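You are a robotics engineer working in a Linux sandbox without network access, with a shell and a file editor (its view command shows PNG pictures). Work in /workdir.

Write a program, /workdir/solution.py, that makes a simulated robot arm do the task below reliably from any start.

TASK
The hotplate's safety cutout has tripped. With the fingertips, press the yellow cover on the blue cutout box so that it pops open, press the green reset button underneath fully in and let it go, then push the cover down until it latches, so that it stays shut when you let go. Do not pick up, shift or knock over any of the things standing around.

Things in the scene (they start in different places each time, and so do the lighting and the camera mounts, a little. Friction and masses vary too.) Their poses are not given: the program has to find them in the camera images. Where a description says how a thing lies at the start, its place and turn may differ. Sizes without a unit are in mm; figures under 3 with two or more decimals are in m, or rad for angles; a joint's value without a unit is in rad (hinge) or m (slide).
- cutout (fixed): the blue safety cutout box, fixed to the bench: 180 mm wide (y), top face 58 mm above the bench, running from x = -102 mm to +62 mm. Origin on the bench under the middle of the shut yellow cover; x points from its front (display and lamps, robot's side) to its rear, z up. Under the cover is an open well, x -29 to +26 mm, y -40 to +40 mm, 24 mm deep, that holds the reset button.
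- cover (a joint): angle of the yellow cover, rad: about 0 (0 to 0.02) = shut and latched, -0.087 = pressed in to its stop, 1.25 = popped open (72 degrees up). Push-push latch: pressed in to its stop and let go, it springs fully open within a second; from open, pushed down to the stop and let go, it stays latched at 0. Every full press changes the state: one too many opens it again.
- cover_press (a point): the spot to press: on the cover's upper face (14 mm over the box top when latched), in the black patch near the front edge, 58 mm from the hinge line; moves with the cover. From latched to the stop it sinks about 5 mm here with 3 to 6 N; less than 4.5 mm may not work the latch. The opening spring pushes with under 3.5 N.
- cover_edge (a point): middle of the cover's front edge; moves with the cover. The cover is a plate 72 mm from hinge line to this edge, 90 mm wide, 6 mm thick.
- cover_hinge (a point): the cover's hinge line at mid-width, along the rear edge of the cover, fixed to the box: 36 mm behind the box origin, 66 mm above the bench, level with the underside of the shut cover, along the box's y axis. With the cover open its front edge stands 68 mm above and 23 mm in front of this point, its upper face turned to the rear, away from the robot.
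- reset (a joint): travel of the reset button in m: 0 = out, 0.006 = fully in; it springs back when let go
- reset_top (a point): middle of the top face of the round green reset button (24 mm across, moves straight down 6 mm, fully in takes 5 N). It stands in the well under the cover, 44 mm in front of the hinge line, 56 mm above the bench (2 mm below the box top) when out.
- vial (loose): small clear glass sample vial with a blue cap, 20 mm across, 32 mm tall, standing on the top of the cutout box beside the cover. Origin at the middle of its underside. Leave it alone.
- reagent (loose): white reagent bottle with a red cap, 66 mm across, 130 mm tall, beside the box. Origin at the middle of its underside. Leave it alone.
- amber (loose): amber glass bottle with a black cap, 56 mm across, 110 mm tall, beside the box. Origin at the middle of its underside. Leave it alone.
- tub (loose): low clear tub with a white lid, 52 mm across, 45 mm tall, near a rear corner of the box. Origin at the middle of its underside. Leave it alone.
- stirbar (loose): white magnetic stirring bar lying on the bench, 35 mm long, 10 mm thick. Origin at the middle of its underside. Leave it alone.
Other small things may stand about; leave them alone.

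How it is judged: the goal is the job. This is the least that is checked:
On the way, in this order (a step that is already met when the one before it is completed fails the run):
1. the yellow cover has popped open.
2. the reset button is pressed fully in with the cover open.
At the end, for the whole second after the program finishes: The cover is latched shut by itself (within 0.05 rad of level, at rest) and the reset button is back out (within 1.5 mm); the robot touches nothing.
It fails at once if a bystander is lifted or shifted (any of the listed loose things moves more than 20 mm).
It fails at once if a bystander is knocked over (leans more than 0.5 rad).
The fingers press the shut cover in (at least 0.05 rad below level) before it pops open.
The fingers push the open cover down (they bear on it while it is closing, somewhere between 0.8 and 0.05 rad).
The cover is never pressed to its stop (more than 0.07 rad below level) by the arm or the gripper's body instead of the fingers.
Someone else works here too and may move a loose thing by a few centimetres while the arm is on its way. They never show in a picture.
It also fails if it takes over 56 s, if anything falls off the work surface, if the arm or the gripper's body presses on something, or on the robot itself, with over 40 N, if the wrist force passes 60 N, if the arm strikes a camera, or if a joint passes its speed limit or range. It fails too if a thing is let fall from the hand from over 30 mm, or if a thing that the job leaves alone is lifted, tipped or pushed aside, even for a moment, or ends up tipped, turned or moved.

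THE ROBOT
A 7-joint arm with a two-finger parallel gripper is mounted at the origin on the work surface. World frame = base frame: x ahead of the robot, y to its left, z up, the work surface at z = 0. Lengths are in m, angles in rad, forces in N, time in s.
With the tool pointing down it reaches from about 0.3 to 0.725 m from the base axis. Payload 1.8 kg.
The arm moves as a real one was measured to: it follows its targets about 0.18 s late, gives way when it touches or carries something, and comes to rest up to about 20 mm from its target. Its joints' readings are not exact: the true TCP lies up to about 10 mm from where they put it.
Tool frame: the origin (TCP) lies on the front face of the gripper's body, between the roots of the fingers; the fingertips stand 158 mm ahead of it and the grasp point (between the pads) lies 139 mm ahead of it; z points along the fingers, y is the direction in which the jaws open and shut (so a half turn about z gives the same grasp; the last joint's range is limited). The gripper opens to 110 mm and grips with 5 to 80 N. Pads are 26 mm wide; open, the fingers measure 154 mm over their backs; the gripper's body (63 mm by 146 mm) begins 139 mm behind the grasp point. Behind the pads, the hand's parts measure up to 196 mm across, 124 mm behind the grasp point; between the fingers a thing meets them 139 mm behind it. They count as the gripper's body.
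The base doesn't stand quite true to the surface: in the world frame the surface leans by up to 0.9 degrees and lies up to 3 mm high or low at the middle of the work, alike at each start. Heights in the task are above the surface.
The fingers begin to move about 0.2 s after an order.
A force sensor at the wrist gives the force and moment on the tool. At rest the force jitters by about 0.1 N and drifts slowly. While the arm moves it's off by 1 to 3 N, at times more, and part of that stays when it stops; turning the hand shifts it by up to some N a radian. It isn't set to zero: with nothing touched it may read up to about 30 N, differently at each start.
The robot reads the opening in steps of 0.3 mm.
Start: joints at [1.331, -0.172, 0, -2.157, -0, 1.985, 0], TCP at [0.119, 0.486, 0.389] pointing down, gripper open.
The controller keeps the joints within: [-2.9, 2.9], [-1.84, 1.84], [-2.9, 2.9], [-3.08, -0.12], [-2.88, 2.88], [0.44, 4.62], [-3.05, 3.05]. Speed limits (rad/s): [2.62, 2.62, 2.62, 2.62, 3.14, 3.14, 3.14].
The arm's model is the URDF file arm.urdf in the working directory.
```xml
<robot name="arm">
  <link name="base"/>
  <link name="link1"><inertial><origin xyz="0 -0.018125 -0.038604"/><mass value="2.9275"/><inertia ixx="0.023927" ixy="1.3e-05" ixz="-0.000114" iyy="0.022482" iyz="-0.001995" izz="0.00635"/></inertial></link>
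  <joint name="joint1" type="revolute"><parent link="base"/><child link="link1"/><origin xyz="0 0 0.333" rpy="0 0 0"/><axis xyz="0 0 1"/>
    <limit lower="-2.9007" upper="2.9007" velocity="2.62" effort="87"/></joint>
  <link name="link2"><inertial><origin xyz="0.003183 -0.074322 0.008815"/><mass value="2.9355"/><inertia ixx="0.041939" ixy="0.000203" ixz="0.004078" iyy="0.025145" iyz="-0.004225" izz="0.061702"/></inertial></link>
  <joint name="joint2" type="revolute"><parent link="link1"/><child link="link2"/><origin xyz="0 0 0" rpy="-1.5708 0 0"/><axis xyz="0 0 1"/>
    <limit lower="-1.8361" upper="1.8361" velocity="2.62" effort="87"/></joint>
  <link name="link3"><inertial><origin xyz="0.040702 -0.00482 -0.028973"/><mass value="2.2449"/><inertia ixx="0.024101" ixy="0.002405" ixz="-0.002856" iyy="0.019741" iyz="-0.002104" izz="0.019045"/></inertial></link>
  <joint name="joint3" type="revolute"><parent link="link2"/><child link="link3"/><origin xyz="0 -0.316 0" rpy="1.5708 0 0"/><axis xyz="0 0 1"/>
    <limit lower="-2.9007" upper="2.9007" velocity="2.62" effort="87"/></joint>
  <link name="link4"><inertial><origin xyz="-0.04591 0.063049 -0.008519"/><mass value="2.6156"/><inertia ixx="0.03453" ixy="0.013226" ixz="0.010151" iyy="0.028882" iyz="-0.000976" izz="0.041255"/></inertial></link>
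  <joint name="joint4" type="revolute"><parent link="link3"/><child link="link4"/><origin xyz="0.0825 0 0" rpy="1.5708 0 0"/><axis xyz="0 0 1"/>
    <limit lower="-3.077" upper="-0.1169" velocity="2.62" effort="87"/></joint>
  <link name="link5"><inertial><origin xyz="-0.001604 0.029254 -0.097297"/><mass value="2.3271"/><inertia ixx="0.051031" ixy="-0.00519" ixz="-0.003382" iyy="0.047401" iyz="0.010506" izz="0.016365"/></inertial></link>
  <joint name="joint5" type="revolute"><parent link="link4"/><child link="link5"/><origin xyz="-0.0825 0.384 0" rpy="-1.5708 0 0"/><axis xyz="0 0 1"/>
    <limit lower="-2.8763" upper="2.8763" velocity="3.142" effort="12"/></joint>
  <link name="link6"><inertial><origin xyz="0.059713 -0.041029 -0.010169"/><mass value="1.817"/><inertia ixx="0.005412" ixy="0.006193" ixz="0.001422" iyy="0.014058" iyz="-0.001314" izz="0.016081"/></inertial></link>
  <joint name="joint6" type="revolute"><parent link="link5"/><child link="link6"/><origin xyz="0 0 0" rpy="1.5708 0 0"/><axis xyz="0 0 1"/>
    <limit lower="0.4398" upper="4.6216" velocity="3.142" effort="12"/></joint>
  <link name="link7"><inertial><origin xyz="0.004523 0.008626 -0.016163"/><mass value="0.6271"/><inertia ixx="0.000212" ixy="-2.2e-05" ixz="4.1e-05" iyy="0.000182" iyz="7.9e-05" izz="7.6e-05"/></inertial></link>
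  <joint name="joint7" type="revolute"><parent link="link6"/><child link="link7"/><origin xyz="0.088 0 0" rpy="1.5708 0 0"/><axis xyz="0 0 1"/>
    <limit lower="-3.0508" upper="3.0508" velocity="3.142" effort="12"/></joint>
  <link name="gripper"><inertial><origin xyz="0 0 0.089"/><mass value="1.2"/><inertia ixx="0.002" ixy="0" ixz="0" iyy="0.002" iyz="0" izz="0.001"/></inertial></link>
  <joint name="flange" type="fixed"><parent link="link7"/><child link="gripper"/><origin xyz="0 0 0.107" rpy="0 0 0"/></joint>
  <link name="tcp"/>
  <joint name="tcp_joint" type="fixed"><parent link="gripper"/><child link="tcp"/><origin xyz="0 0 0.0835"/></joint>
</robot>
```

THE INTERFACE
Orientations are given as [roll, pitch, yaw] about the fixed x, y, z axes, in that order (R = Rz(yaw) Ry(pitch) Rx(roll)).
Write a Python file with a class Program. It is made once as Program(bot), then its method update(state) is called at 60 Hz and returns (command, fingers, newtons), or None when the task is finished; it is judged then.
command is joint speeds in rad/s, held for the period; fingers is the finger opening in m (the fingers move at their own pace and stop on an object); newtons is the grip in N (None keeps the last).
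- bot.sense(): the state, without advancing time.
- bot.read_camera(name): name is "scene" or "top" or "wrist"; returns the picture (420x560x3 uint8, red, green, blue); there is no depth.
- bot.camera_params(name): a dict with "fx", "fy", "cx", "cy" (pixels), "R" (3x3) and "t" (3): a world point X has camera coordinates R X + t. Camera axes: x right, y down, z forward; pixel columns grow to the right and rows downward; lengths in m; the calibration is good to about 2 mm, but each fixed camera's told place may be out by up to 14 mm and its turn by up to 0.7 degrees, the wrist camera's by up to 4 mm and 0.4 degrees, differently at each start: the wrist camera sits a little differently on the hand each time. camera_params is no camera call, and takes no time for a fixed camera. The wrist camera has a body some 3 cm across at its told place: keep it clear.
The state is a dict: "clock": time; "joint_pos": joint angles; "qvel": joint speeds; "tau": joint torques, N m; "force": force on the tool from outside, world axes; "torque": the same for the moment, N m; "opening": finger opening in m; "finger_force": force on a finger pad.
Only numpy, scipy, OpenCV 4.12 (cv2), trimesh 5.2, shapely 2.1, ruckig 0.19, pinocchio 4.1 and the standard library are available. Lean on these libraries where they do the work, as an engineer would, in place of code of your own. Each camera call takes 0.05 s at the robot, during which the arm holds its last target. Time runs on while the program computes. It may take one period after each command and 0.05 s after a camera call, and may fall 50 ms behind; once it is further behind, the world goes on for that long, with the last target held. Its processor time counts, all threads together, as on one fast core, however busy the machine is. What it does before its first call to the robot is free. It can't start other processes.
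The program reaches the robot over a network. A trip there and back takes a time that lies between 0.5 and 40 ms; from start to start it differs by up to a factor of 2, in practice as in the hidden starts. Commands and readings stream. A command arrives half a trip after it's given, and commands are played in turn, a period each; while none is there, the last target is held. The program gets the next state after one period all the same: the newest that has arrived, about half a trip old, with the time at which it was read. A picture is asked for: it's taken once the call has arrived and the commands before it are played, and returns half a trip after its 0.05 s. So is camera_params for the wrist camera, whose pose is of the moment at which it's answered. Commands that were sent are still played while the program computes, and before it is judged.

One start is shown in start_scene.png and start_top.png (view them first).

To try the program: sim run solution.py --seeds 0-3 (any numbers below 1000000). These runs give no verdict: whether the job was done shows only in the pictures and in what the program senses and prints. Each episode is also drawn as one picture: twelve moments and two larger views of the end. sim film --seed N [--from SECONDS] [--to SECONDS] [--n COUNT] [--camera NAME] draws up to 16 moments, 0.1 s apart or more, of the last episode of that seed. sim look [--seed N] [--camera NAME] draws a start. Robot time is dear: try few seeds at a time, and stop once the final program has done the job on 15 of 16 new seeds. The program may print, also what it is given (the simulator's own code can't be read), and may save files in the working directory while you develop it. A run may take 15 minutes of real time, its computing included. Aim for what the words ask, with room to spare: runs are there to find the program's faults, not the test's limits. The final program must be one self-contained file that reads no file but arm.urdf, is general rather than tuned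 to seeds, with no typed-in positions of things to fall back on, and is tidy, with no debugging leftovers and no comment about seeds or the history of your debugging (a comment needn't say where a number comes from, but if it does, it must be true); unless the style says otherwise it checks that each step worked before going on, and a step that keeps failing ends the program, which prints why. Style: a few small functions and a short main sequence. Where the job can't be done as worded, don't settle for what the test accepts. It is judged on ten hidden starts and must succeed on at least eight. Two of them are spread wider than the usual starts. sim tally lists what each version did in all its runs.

View /workdir/start_scene.png

View /workdir/start_top.png

```bash
cd /workdir; ls -la; sim --help; sim run --help; sim look --help; sim film --help; nproc
```

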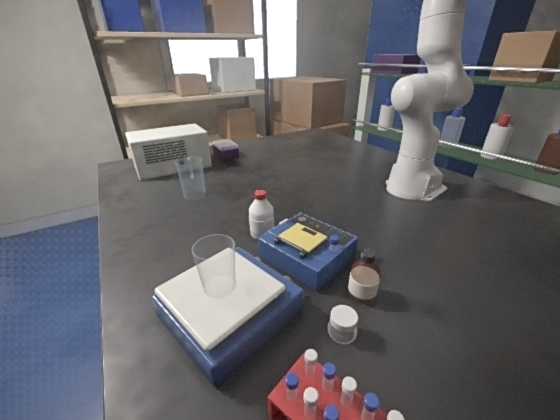

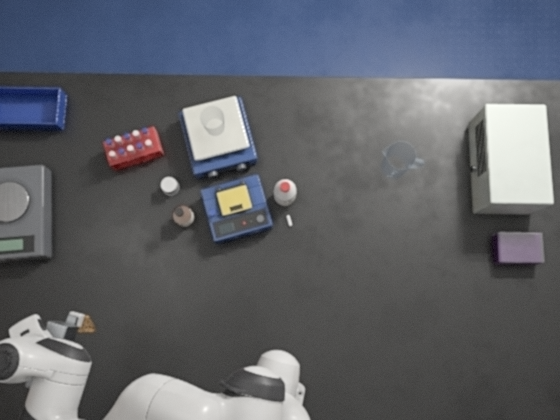

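```text
total 596
drwxr-xr-x  3 agent agent   4096 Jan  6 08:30 .
drwxr-xr-x 23 root  root    4096 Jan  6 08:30 ..
-rw-r--r--  1 agent agent   3548 Jan  1  1970 arm.urdf
drwxr-xr-x  2 agent agent   4096 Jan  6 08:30 pics
-rw-r--r--  1 agent agent 304781 Jan  1  1970 start_scene.png
-rw-r--r--  1 agent agent 283776 Jan  1  1970 start_top.png
usage: sim [-h] {run,look,film,tally} ...

positional arguments:
  {run,look,film,tally}

options:
  -h, --help            show this help message and exit
usage: sim run [-h] [--seeds SEEDS] [--film] program

positional arguments:
  program

options:
  -h, --help     show this help message and exit
  --seeds SEEDS
  --film
usage: sim look [-h] [--seed SEED] [--camera CAMERA]

options:
  -h, --help       show this help message and exit
  --seed SEED
  --camera CAMERA
usage: sim film [-h] [--seed SEED] [--from START] [--to STOP] [--n N]
                [--camera CAMERA]

options:
  -h, --help       show this help message and exit
  --seed SEED
  --from START
  --to STOP
  --n N
  --camera CAMERA
4
```

```bash
cd /workdir; for s in 0 1 2 3 4 5; do sim look --seed $s --camera top; done; sim look --seed 0 --camera wrist; sim look --seed 1; ls pics; sim tally; python -c "import matplotlib" ; cat arm.urdf | head -5
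```

```text
picture: /workdir/pics/look_1.png
picture: /workdir/pics/look_2.png
picture: /workdir/pics/look_3.png
picture: /workdir/pics/look_4.png
picture: /workdir/pics/look_5.png
picture: /workdir/pics/look_6.png
picture: /workdir/pics/look_7.png
picture: /workdir/pics/look_8.png
look_1.png
look_2.png
look_3.png
look_4.png
look_5.png
look_6.png
look_7.png
look_8.png
no runs yet
<robot name="arm">
  <link name="base"/>
  <link name="link1"><inertial><origin xyz="0 -0.018125 -0.038604"/><mass value="2.9275"/><inertia ixx="0.023927" ixy="1.3e-05" ixz="-0.000114" iyy="0.022482" iyz="-0.001995" izz="0.00635"/></inertial></link>
  <joint name="joint1" type="revolute"><parent link="base"/><child link="link1"/><origin xyz="0 0 0.333" rpy="0 0 0"/><axis xyz="0 0 1"/>
    <limit lower="-2.9007" upper="2.9007" velocity="2.62" effort="87"/></joint>
Traceback (most recent call last):
  File "<string>", line 1, in <module>
    import matplotlib
ModuleNotFoundError: No module named 'matplotlib'
```

```bash
cd /workdir; python -c "
import cv2,numpy as np
im=[cv2.imread(f'pics/look_{i}.png') for i in range(1,9)]
print([i.shape for i in im])
im=[cv2.resize(i,(560,420)) for i in im]+[np.zeros((420,560,3),np.uint8)]
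cv2.imwrite('/tmp/m.png',np.vstack([np.hstack(im[i:i+3]) for i in (0,3,6)]))"
```

View /tmp/m.png

```text
[(420, 560, 3), (420, 560, 3), (420, 560, 3), (420, 560, 3), (420, 560, 3), (420, 560, 3), (420, 560, 3), (420, 560, 3)]
```

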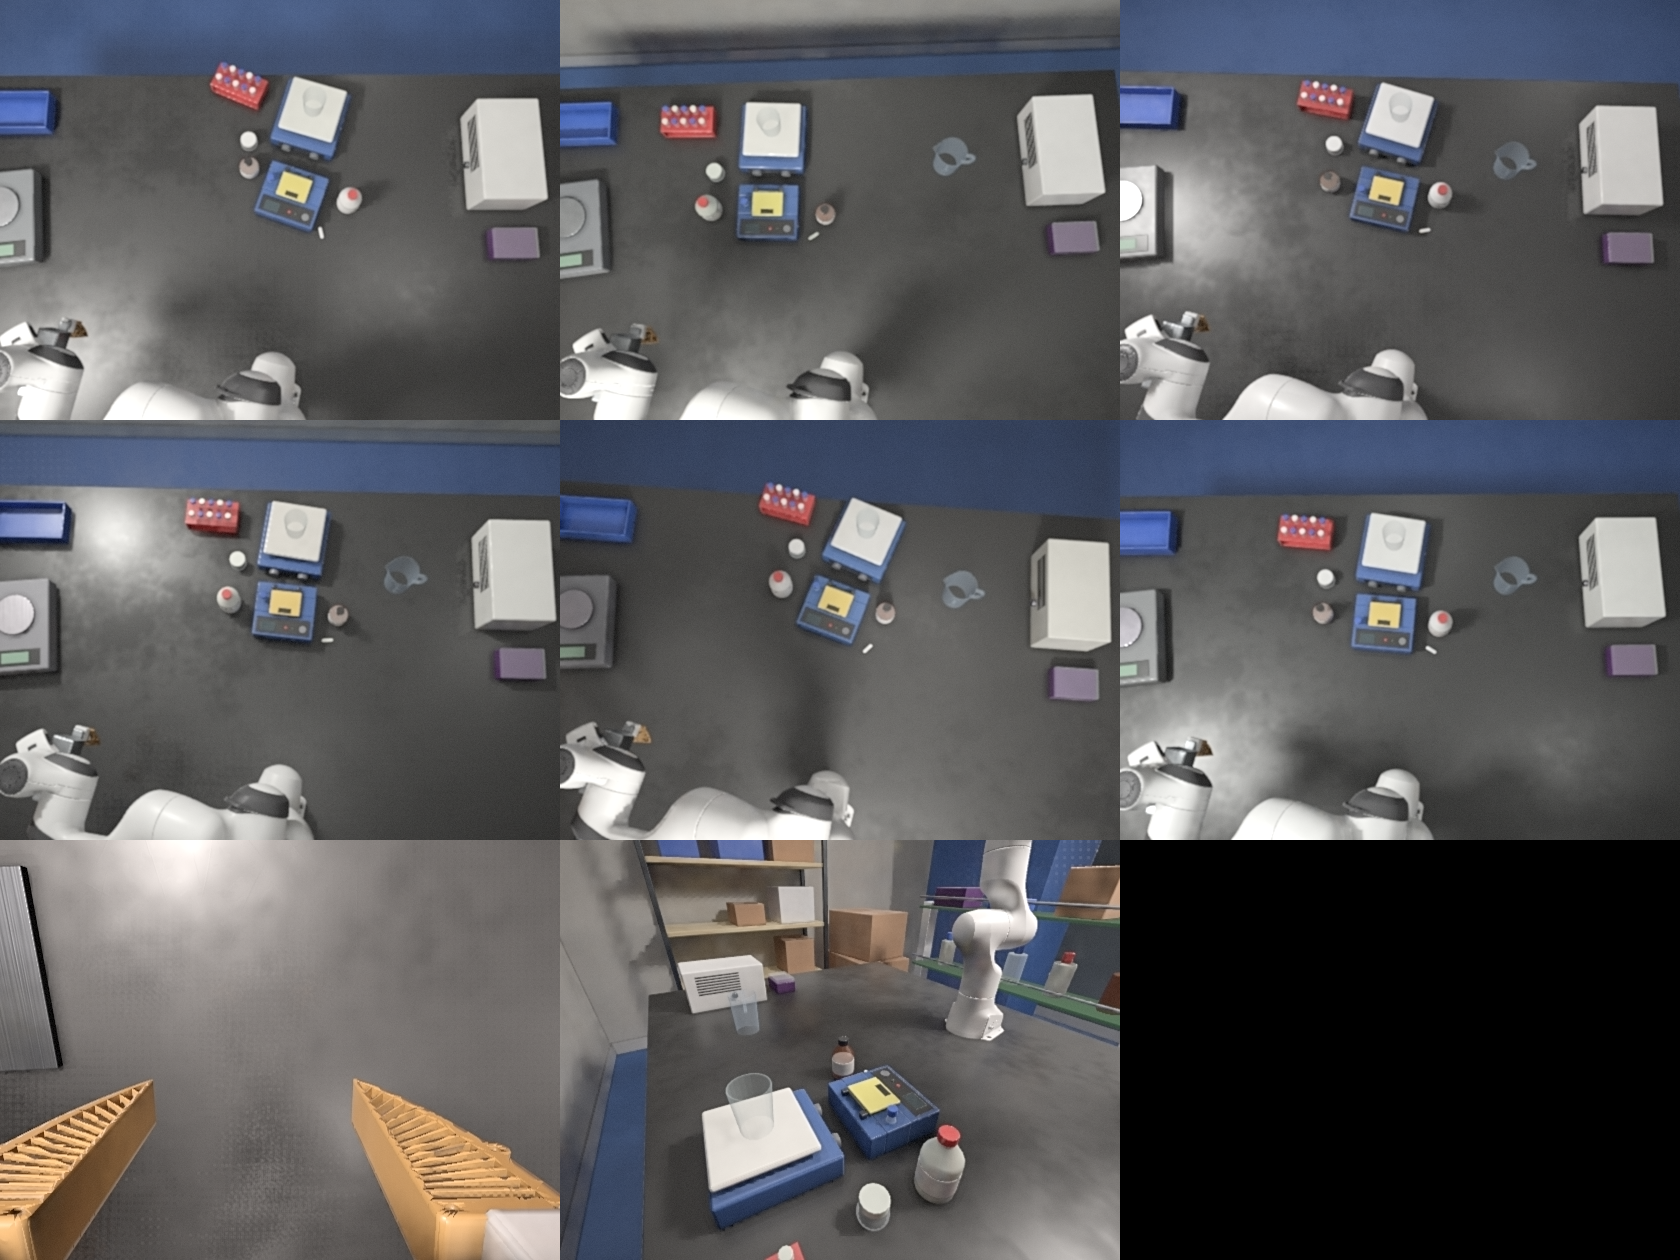

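```bash
cd /workdir; mkdir -p dev; cat > dev/ex1.py <<'E'
import numpy as np, cv2, pinocchio as pin, pickle
np.set_printoptions(precision=4,suppress=True,linewidth=160)
M=pin.buildModelFromUrdf('arm.urdf');D=M.createData();F=M.getFrameId('tcp')
def fk(q):
    pin.framesForwardKinematics(M,D,np.array(q));T=D.oMf[F];return T.translation+T.rotation[:,2]*.158,T.rotation.copy()
def ik(p,R,q):
    q=np.array(q)
    for i in range(50):
        pin.framesForwardKinematics(M,D,q);T=D.oMf[F]
        e=np.r_[p-R[:,2]*.158-T.translation,pin.log3(R@T.rotation.T)]
        J=pin.computeFrameJacobian(M,D,q,F,pin.LOCAL_WORLD_ALIGNED)
        q=q+np.clip(np.linalg.pinv(J)@e,-.2,.2)
    return q
class Program:
    def __init__(s,bot):
        s.bot=bot;s.g=s.run();s.log=[];s.pics=[]
    def update(s,st):
        s.st=st
        c=next(s.g,None)
        if c is None:
            pickle.dump((s.log,s.pics),open('dev/ex1.pkl','wb'));return None
        s.q=s.q+c/60;s.log.append((dict(st),s.q.copy()))
        return c,0.0,40
    def move(s,q,T):
        q0=s.q.copy();n=int(T*60)
        for i in range(1,n+1):
            u=i/n;u=u**3*(10-15*u+6*u*u)
            yield (q0+(q-q0)*u-s.q)*60
        for i in range(60): yield np.zeros(7)
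        print('t',s.st['clock'],'target',fk(s.q)[0],'meas',fk(s.st['joint_pos'])[0],'dq',s.q-s.st['joint_pos'],'F',s.st['force'],s.st['opening'])
    def snap(s,n):
        im=s.bot.read_camera(n);c=s.bot.camera_params(n);s.pics.append((n,im,c,s.st['joint_pos']));cv2.imwrite(f'dev/e{len(s.pics)}.png',im[...,::-1]);return im,c
    def run(s):
        s.q=np.array(s.st['joint_pos']);print(fk(s.q))
        for n in('scene','wrist','top'):
            im,c=s.snap(n);print(n,c,'pos',-np.array(c['R']).T@c['t'])
            if n=='wrist':
                p,R=fk(s.q);print('in tool',R.T@(-np.array(c['R']).T@c['t']-p),R.T@np.array(c['R']).T)
        h=cv2.cvtColor(im,cv2.COLOR_RGB2HSV);m=cv2.inRange(h,(18,80,120),(35,255,255));m[300:]=0
        v,u=np.nonzero(m);u,v=np.median(u),np.median(v)
        R=np.array(c['R']);o=-R.T@c['t'];d=R.T@[(u-c['cx'])/c['fx'],(v-c['cy'])/c['fy'],1];P=o+d*(.072-o[2])/d[2];print(P)
        Rd=np.diag([1.,-1,-1])
        for off,T in(([-.03,0,.15],2.5),([-.03,0,.08],1.),([-.02,0,.03],1.),([-.06,0,.03],1.),([-.06,0.04,.03],1.)):
            yield from s.move(ik(P+off,Rd,s.q if T<2 else [0,.2,0,-2,0,2.2,0]),T)
            s.snap('wrist')
        s.snap('scene')
E
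sim run dev/ex1.py --seeds 1
```

```text
seed 1: ran (13.33 s, 0.06 s of it while the program computed)
  peaks (forces smoothed over 0.04 s; joint_speed as a share of its limit): {'wrist_N': 0.96, 'joint_speed': 0.32}
  printed:
    (array([0.1186, 0.4849, 0.2282]), array([[ 0.2375,  0.9714, -0.0013],
           [ 0.9714, -0.2375, -0.0052],
           [-0.0054, -0.    , -1.    ]]))
    scene {'fx': 278.6794125402861, 'fy': 278.6794125402861, 'cx': 278.5923455835347, 'cy': 207.6718878481257, 'R': array([[-0.8667,  0.4985,  0.0176],
           [ 0.2422,  0.4514, -0.8588],
           [-0.436 , -0.7401, -0.512 ]]), 't': array([ 0.4586, -0.0719,  0.9874])} pos [0.8454 0.5346 0.4357]
    wrist {'fx': 418.2760009447807, 'fy': 418.2760009447807, 'cx': 273.622603197958, 'cy': 212.13054220832805, 'R': array([[ 0.9715, -0.2371,  0.0009],
           [-0.23  , -0.9413,  0.2471],
           [-0.0577, -0.2403, -0.969 ]]), 't': array([-0.0122,  0.4503,  0.5787])} pos [0.1488 0.5601 0.4495]
    in tool [ 0.079   0.0115 -0.2217] [[ 0.0004 -0.9703 -0.2419]
     [ 1.      0.0002  0.001 ]
     [-0.0009 -0.2419  0.9703]]
    top {'fx': 570.2915702142627, 'fy': 570.2915702142627, 'cx': 281.9261743079006, 'cy': 208.18642894953496, 'R': array([[-0.0346, -0.9993, -0.0148],
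           [-0.9818,  0.0368, -0.1863],
           [ 0.1867,  0.008 , -0.9824]]), 't': array([0.0068, 0.5212, 1.6804])} pos [ 0.1982 -0.0259  1.748 ]
    [0.5441 0.2121 0.072 ]
    t 3.6583 target [0.5141 0.2121 0.222 ] meas [0.5066 0.2094 0.2195] dq [-0.019   0.0177  0.018   0.0265 -0.0004 -0.0043  0.02  ] F [ 0.245  -5.2498 -2.5473] 0.000338
    t 5.7083 target [0.5141 0.2121 0.152 ] meas [0.5111 0.2141 0.1503] dq [-0.0176 -0.0072  0.0177 -0.0075 -0.0128  0.0124  0.0247] F [ 0.4086 -5.2064 -2.3323] 0.000338
    t 7.7667 target [0.5241 0.2121 0.102 ] meas [0.5198 0.2161 0.1008] dq [-0.0151 -0.0041  0.0134 -0.0053 -0.0223  0.012   0.0279] F [ 0.3566 -5.1635 -2.3404] 0.000338
    t 9.8167 target [0.4841 0.2121 0.102 ] meas [0.4857 0.2127 0.0984] dq [-0.0045 -0.0233  0.0068 -0.0232 -0.0023  0.0155  0.0227] F [ 0.4421 -5.1681 -2.43  ] 0.000338
    t 11.8667 target [0.4841 0.2521 0.102 ] meas [0.4765 0.25   0.1014] dq [-0.0025  0.0174  0.0048  0.0234 -0.0176 -0.0031  0.0285] F [ 0.4517 -5.3222 -2.5398] 0.000338
seed 1 drawn, picture: /workdir/pics/film_1_1.png
1 run
```

```bash
cd /workdir; cat > dev/mont.py <<'E'
import sys,cv2,numpy as np
n=int(sys.argv[1]);im=[cv2.imread(f) for f in sys.argv[2:]]
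while len(im)%n: im.append(im[0]*0)
cv2.imwrite('/tmp/m.png',np.vstack([np.hstack(im[i:i+n]) for i in range(0,len(im),n)]))
E
python dev/mont.py 3 dev/e[4-9].png
```

View /tmp/m.png

View /workdir/pics/film_1_1.png

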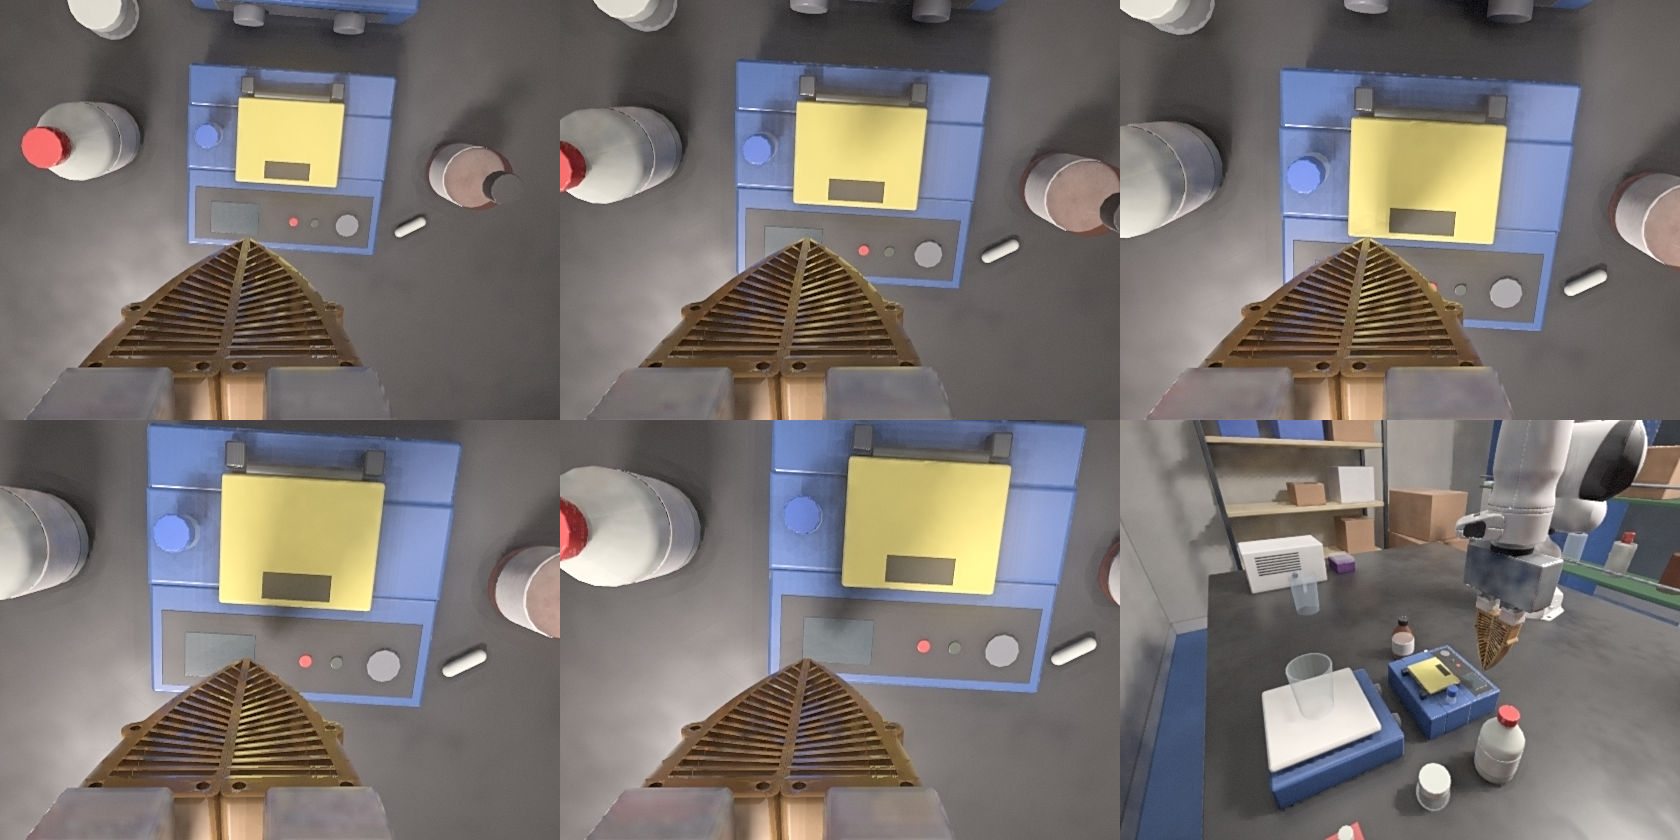

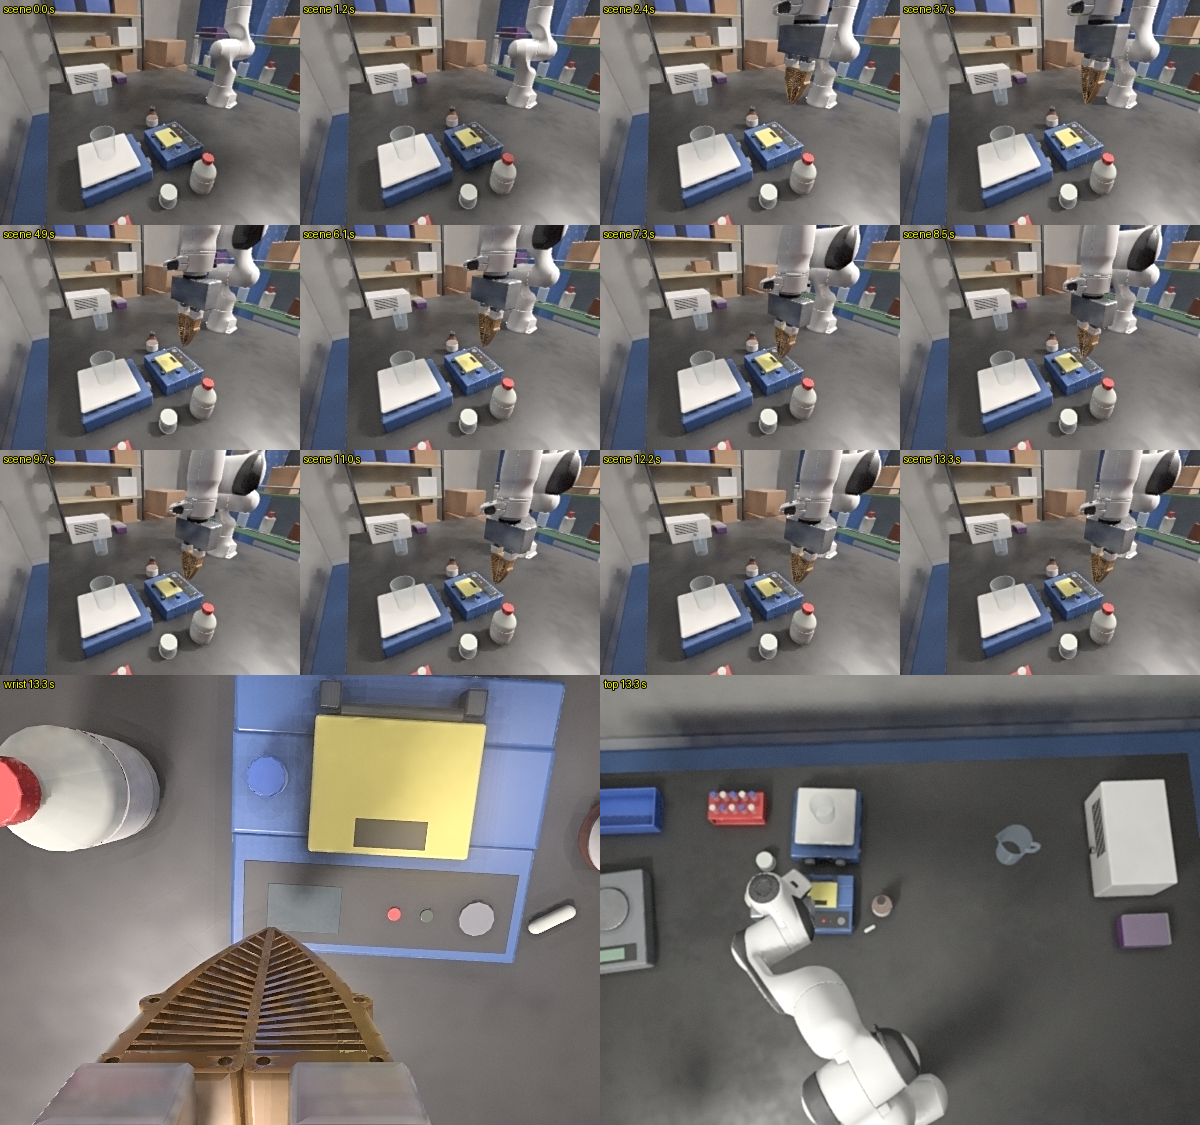

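```bash
cd /workdir; cat > dev/plot.py <<'E'
import numpy as np,cv2
COL=[(200,0,0),(0,150,0),(0,0,220),(0,160,200),(180,0,180),(120,120,0),(0,0,0)]
def plot(t,panels,fn='/tmp/p.png',W=1500,H=200):
    out=[]
    for name,Y in panels:
        Y=np.array(Y).reshape(len(t),-1);im=np.full((H,W,3),255,np.uint8);lo,hi=Y.min(),Y.max()+1e-9
        X=60+(t-t[0])/(t[-1]-t[0])*(W-70);f=lambda y:H-10-(y-lo)/(hi-lo)*(H-25)
        for s in range(int(t[0])+1,int(t[-1])+1):
            x=int(60+(s-t[0])/(t[-1]-t[0])*(W-70));cv2.line(im,(x,0),(x,H),(225,)*3);cv2.putText(im,str(s),(x,H-2),0,.35,(0,0,0))
        for y in np.linspace(lo,hi,5):
            cv2.line(im,(60,int(f(y))),(W,int(f(y))),(225,)*3);cv2.putText(im,f'{y:.3g}',(0,int(f(y))),0,.4,(0,0,0))
        if lo<0<hi: cv2.line(im,(60,int(f(0))),(W,int(f(0))),(150,)*3)
        for k in range(Y.shape[1]): cv2.polylines(im,[np.c_[X,f(Y[:,k])].astype(np.int32)],False,COL[k%7],1,cv2.LINE_AA)
        cv2.putText(im,name,(70,12),0,.45,(0,0,0));out.append(im)
    cv2.imwrite(fn,np.vstack(out))
E
cat > dev/a1.py <<'E'
import sys;sys.path.insert(0,'dev')
from ex1 import *;from plot import plot
log,pics=pickle.load(open('dev/ex1.pkl','rb'))
t=np.array([l[0]['clock'] for l in log]);q=np.array([l[0]['joint_pos'] for l in log]);qt=np.array([l[1] for l in log])
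k=t>3.6
plot(t[k],[(f'j{j+1}',np.c_[qt[k,j],q[k,j]]) for j in range(7)]+[('F',np.array([l[0]['force'] for l in log])[k])],H=160)
for n,im,c,qq in pics:
    if n!='wrist':continue
    p,R=fk(qq);Rc=np.array(c['R']);K=np.array([[c['fx'],0,c['cx']],[0,c['fy'],c['cy']],[0,0,1]])
    print('cam in tool',R.T@(-Rc.T@c['t']-p))
    for x in(.013,-.013):
        u=K@(Rc@(p+R@[x,0,0])+c['t']);print(u[:2]/u[2],end='')
    for x in(.013,-.013):
        u=K@(Rc@(p+R@[x,0.055,0])+c['t']);print(u[:2]/u[2],end='')
    print()
    h=cv2.cvtColor(im,cv2.COLOR_RGB2HSV);print(h[150,300],h[280,240],h[250,247])
cv2.imwrite('/tmp/z.png',np.hstack([cv2.resize(pics[6][1][30:280,80:300,::-1],None,fx=4,fy=4,interpolation=cv2.INTER_CUBIC),cv2.resize(pics[1][1][170:420,50:270,::-1],None,fx=4,fy=4,interpolation=cv2.INTER_CUBIC)]))
E
python dev/a1.py
```

View /tmp/p.png

View /tmp/z.png

```text
cam in tool [ 0.079   0.0115 -0.2217]
[252.3481 230.973 ][252.8934 274.9312][351.8893 230.9847][349.7979 274.9324]
[  9  15 123] [  8  15 132] [  8  15 134]
cam in tool [ 0.079   0.0115 -0.2217]
[252.3511 230.9788][252.8962 274.9373][351.8931 230.991 ][349.8014 274.939 ]
[ 25 110 250] [ 17  76 124] [ 18  88 133]
cam in tool [ 0.079   0.0115 -0.2217]
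[252.3646 230.9715][252.9087 274.9301][351.9068 230.9851][349.814  274.9332]
[ 25 112 229] [ 19 102 132] [ 17  83 129]
cam in tool [ 0.079   0.0115 -0.2217]
[252.3532 230.9814][252.8983 274.9401][351.8961 230.9934][349.8044 274.9417]
[ 25 116 194] [ 16  84 131] [ 20 102 147]
cam in tool [ 0.079   0.0115 -0.2217]
[252.348  230.9754][252.8935 274.9345][351.8916 230.9868][349.8003 274.9355]
[ 25 112 194] [ 15  94 119] [ 13  86 113]
cam in tool [ 0.079   0.0115 -0.2217]
[252.3562 230.9761][252.9008 274.9345][351.898  230.9891][349.8058 274.9369]
[ 25 113 192] [ 12  99 106] [ 11  92 116]
```

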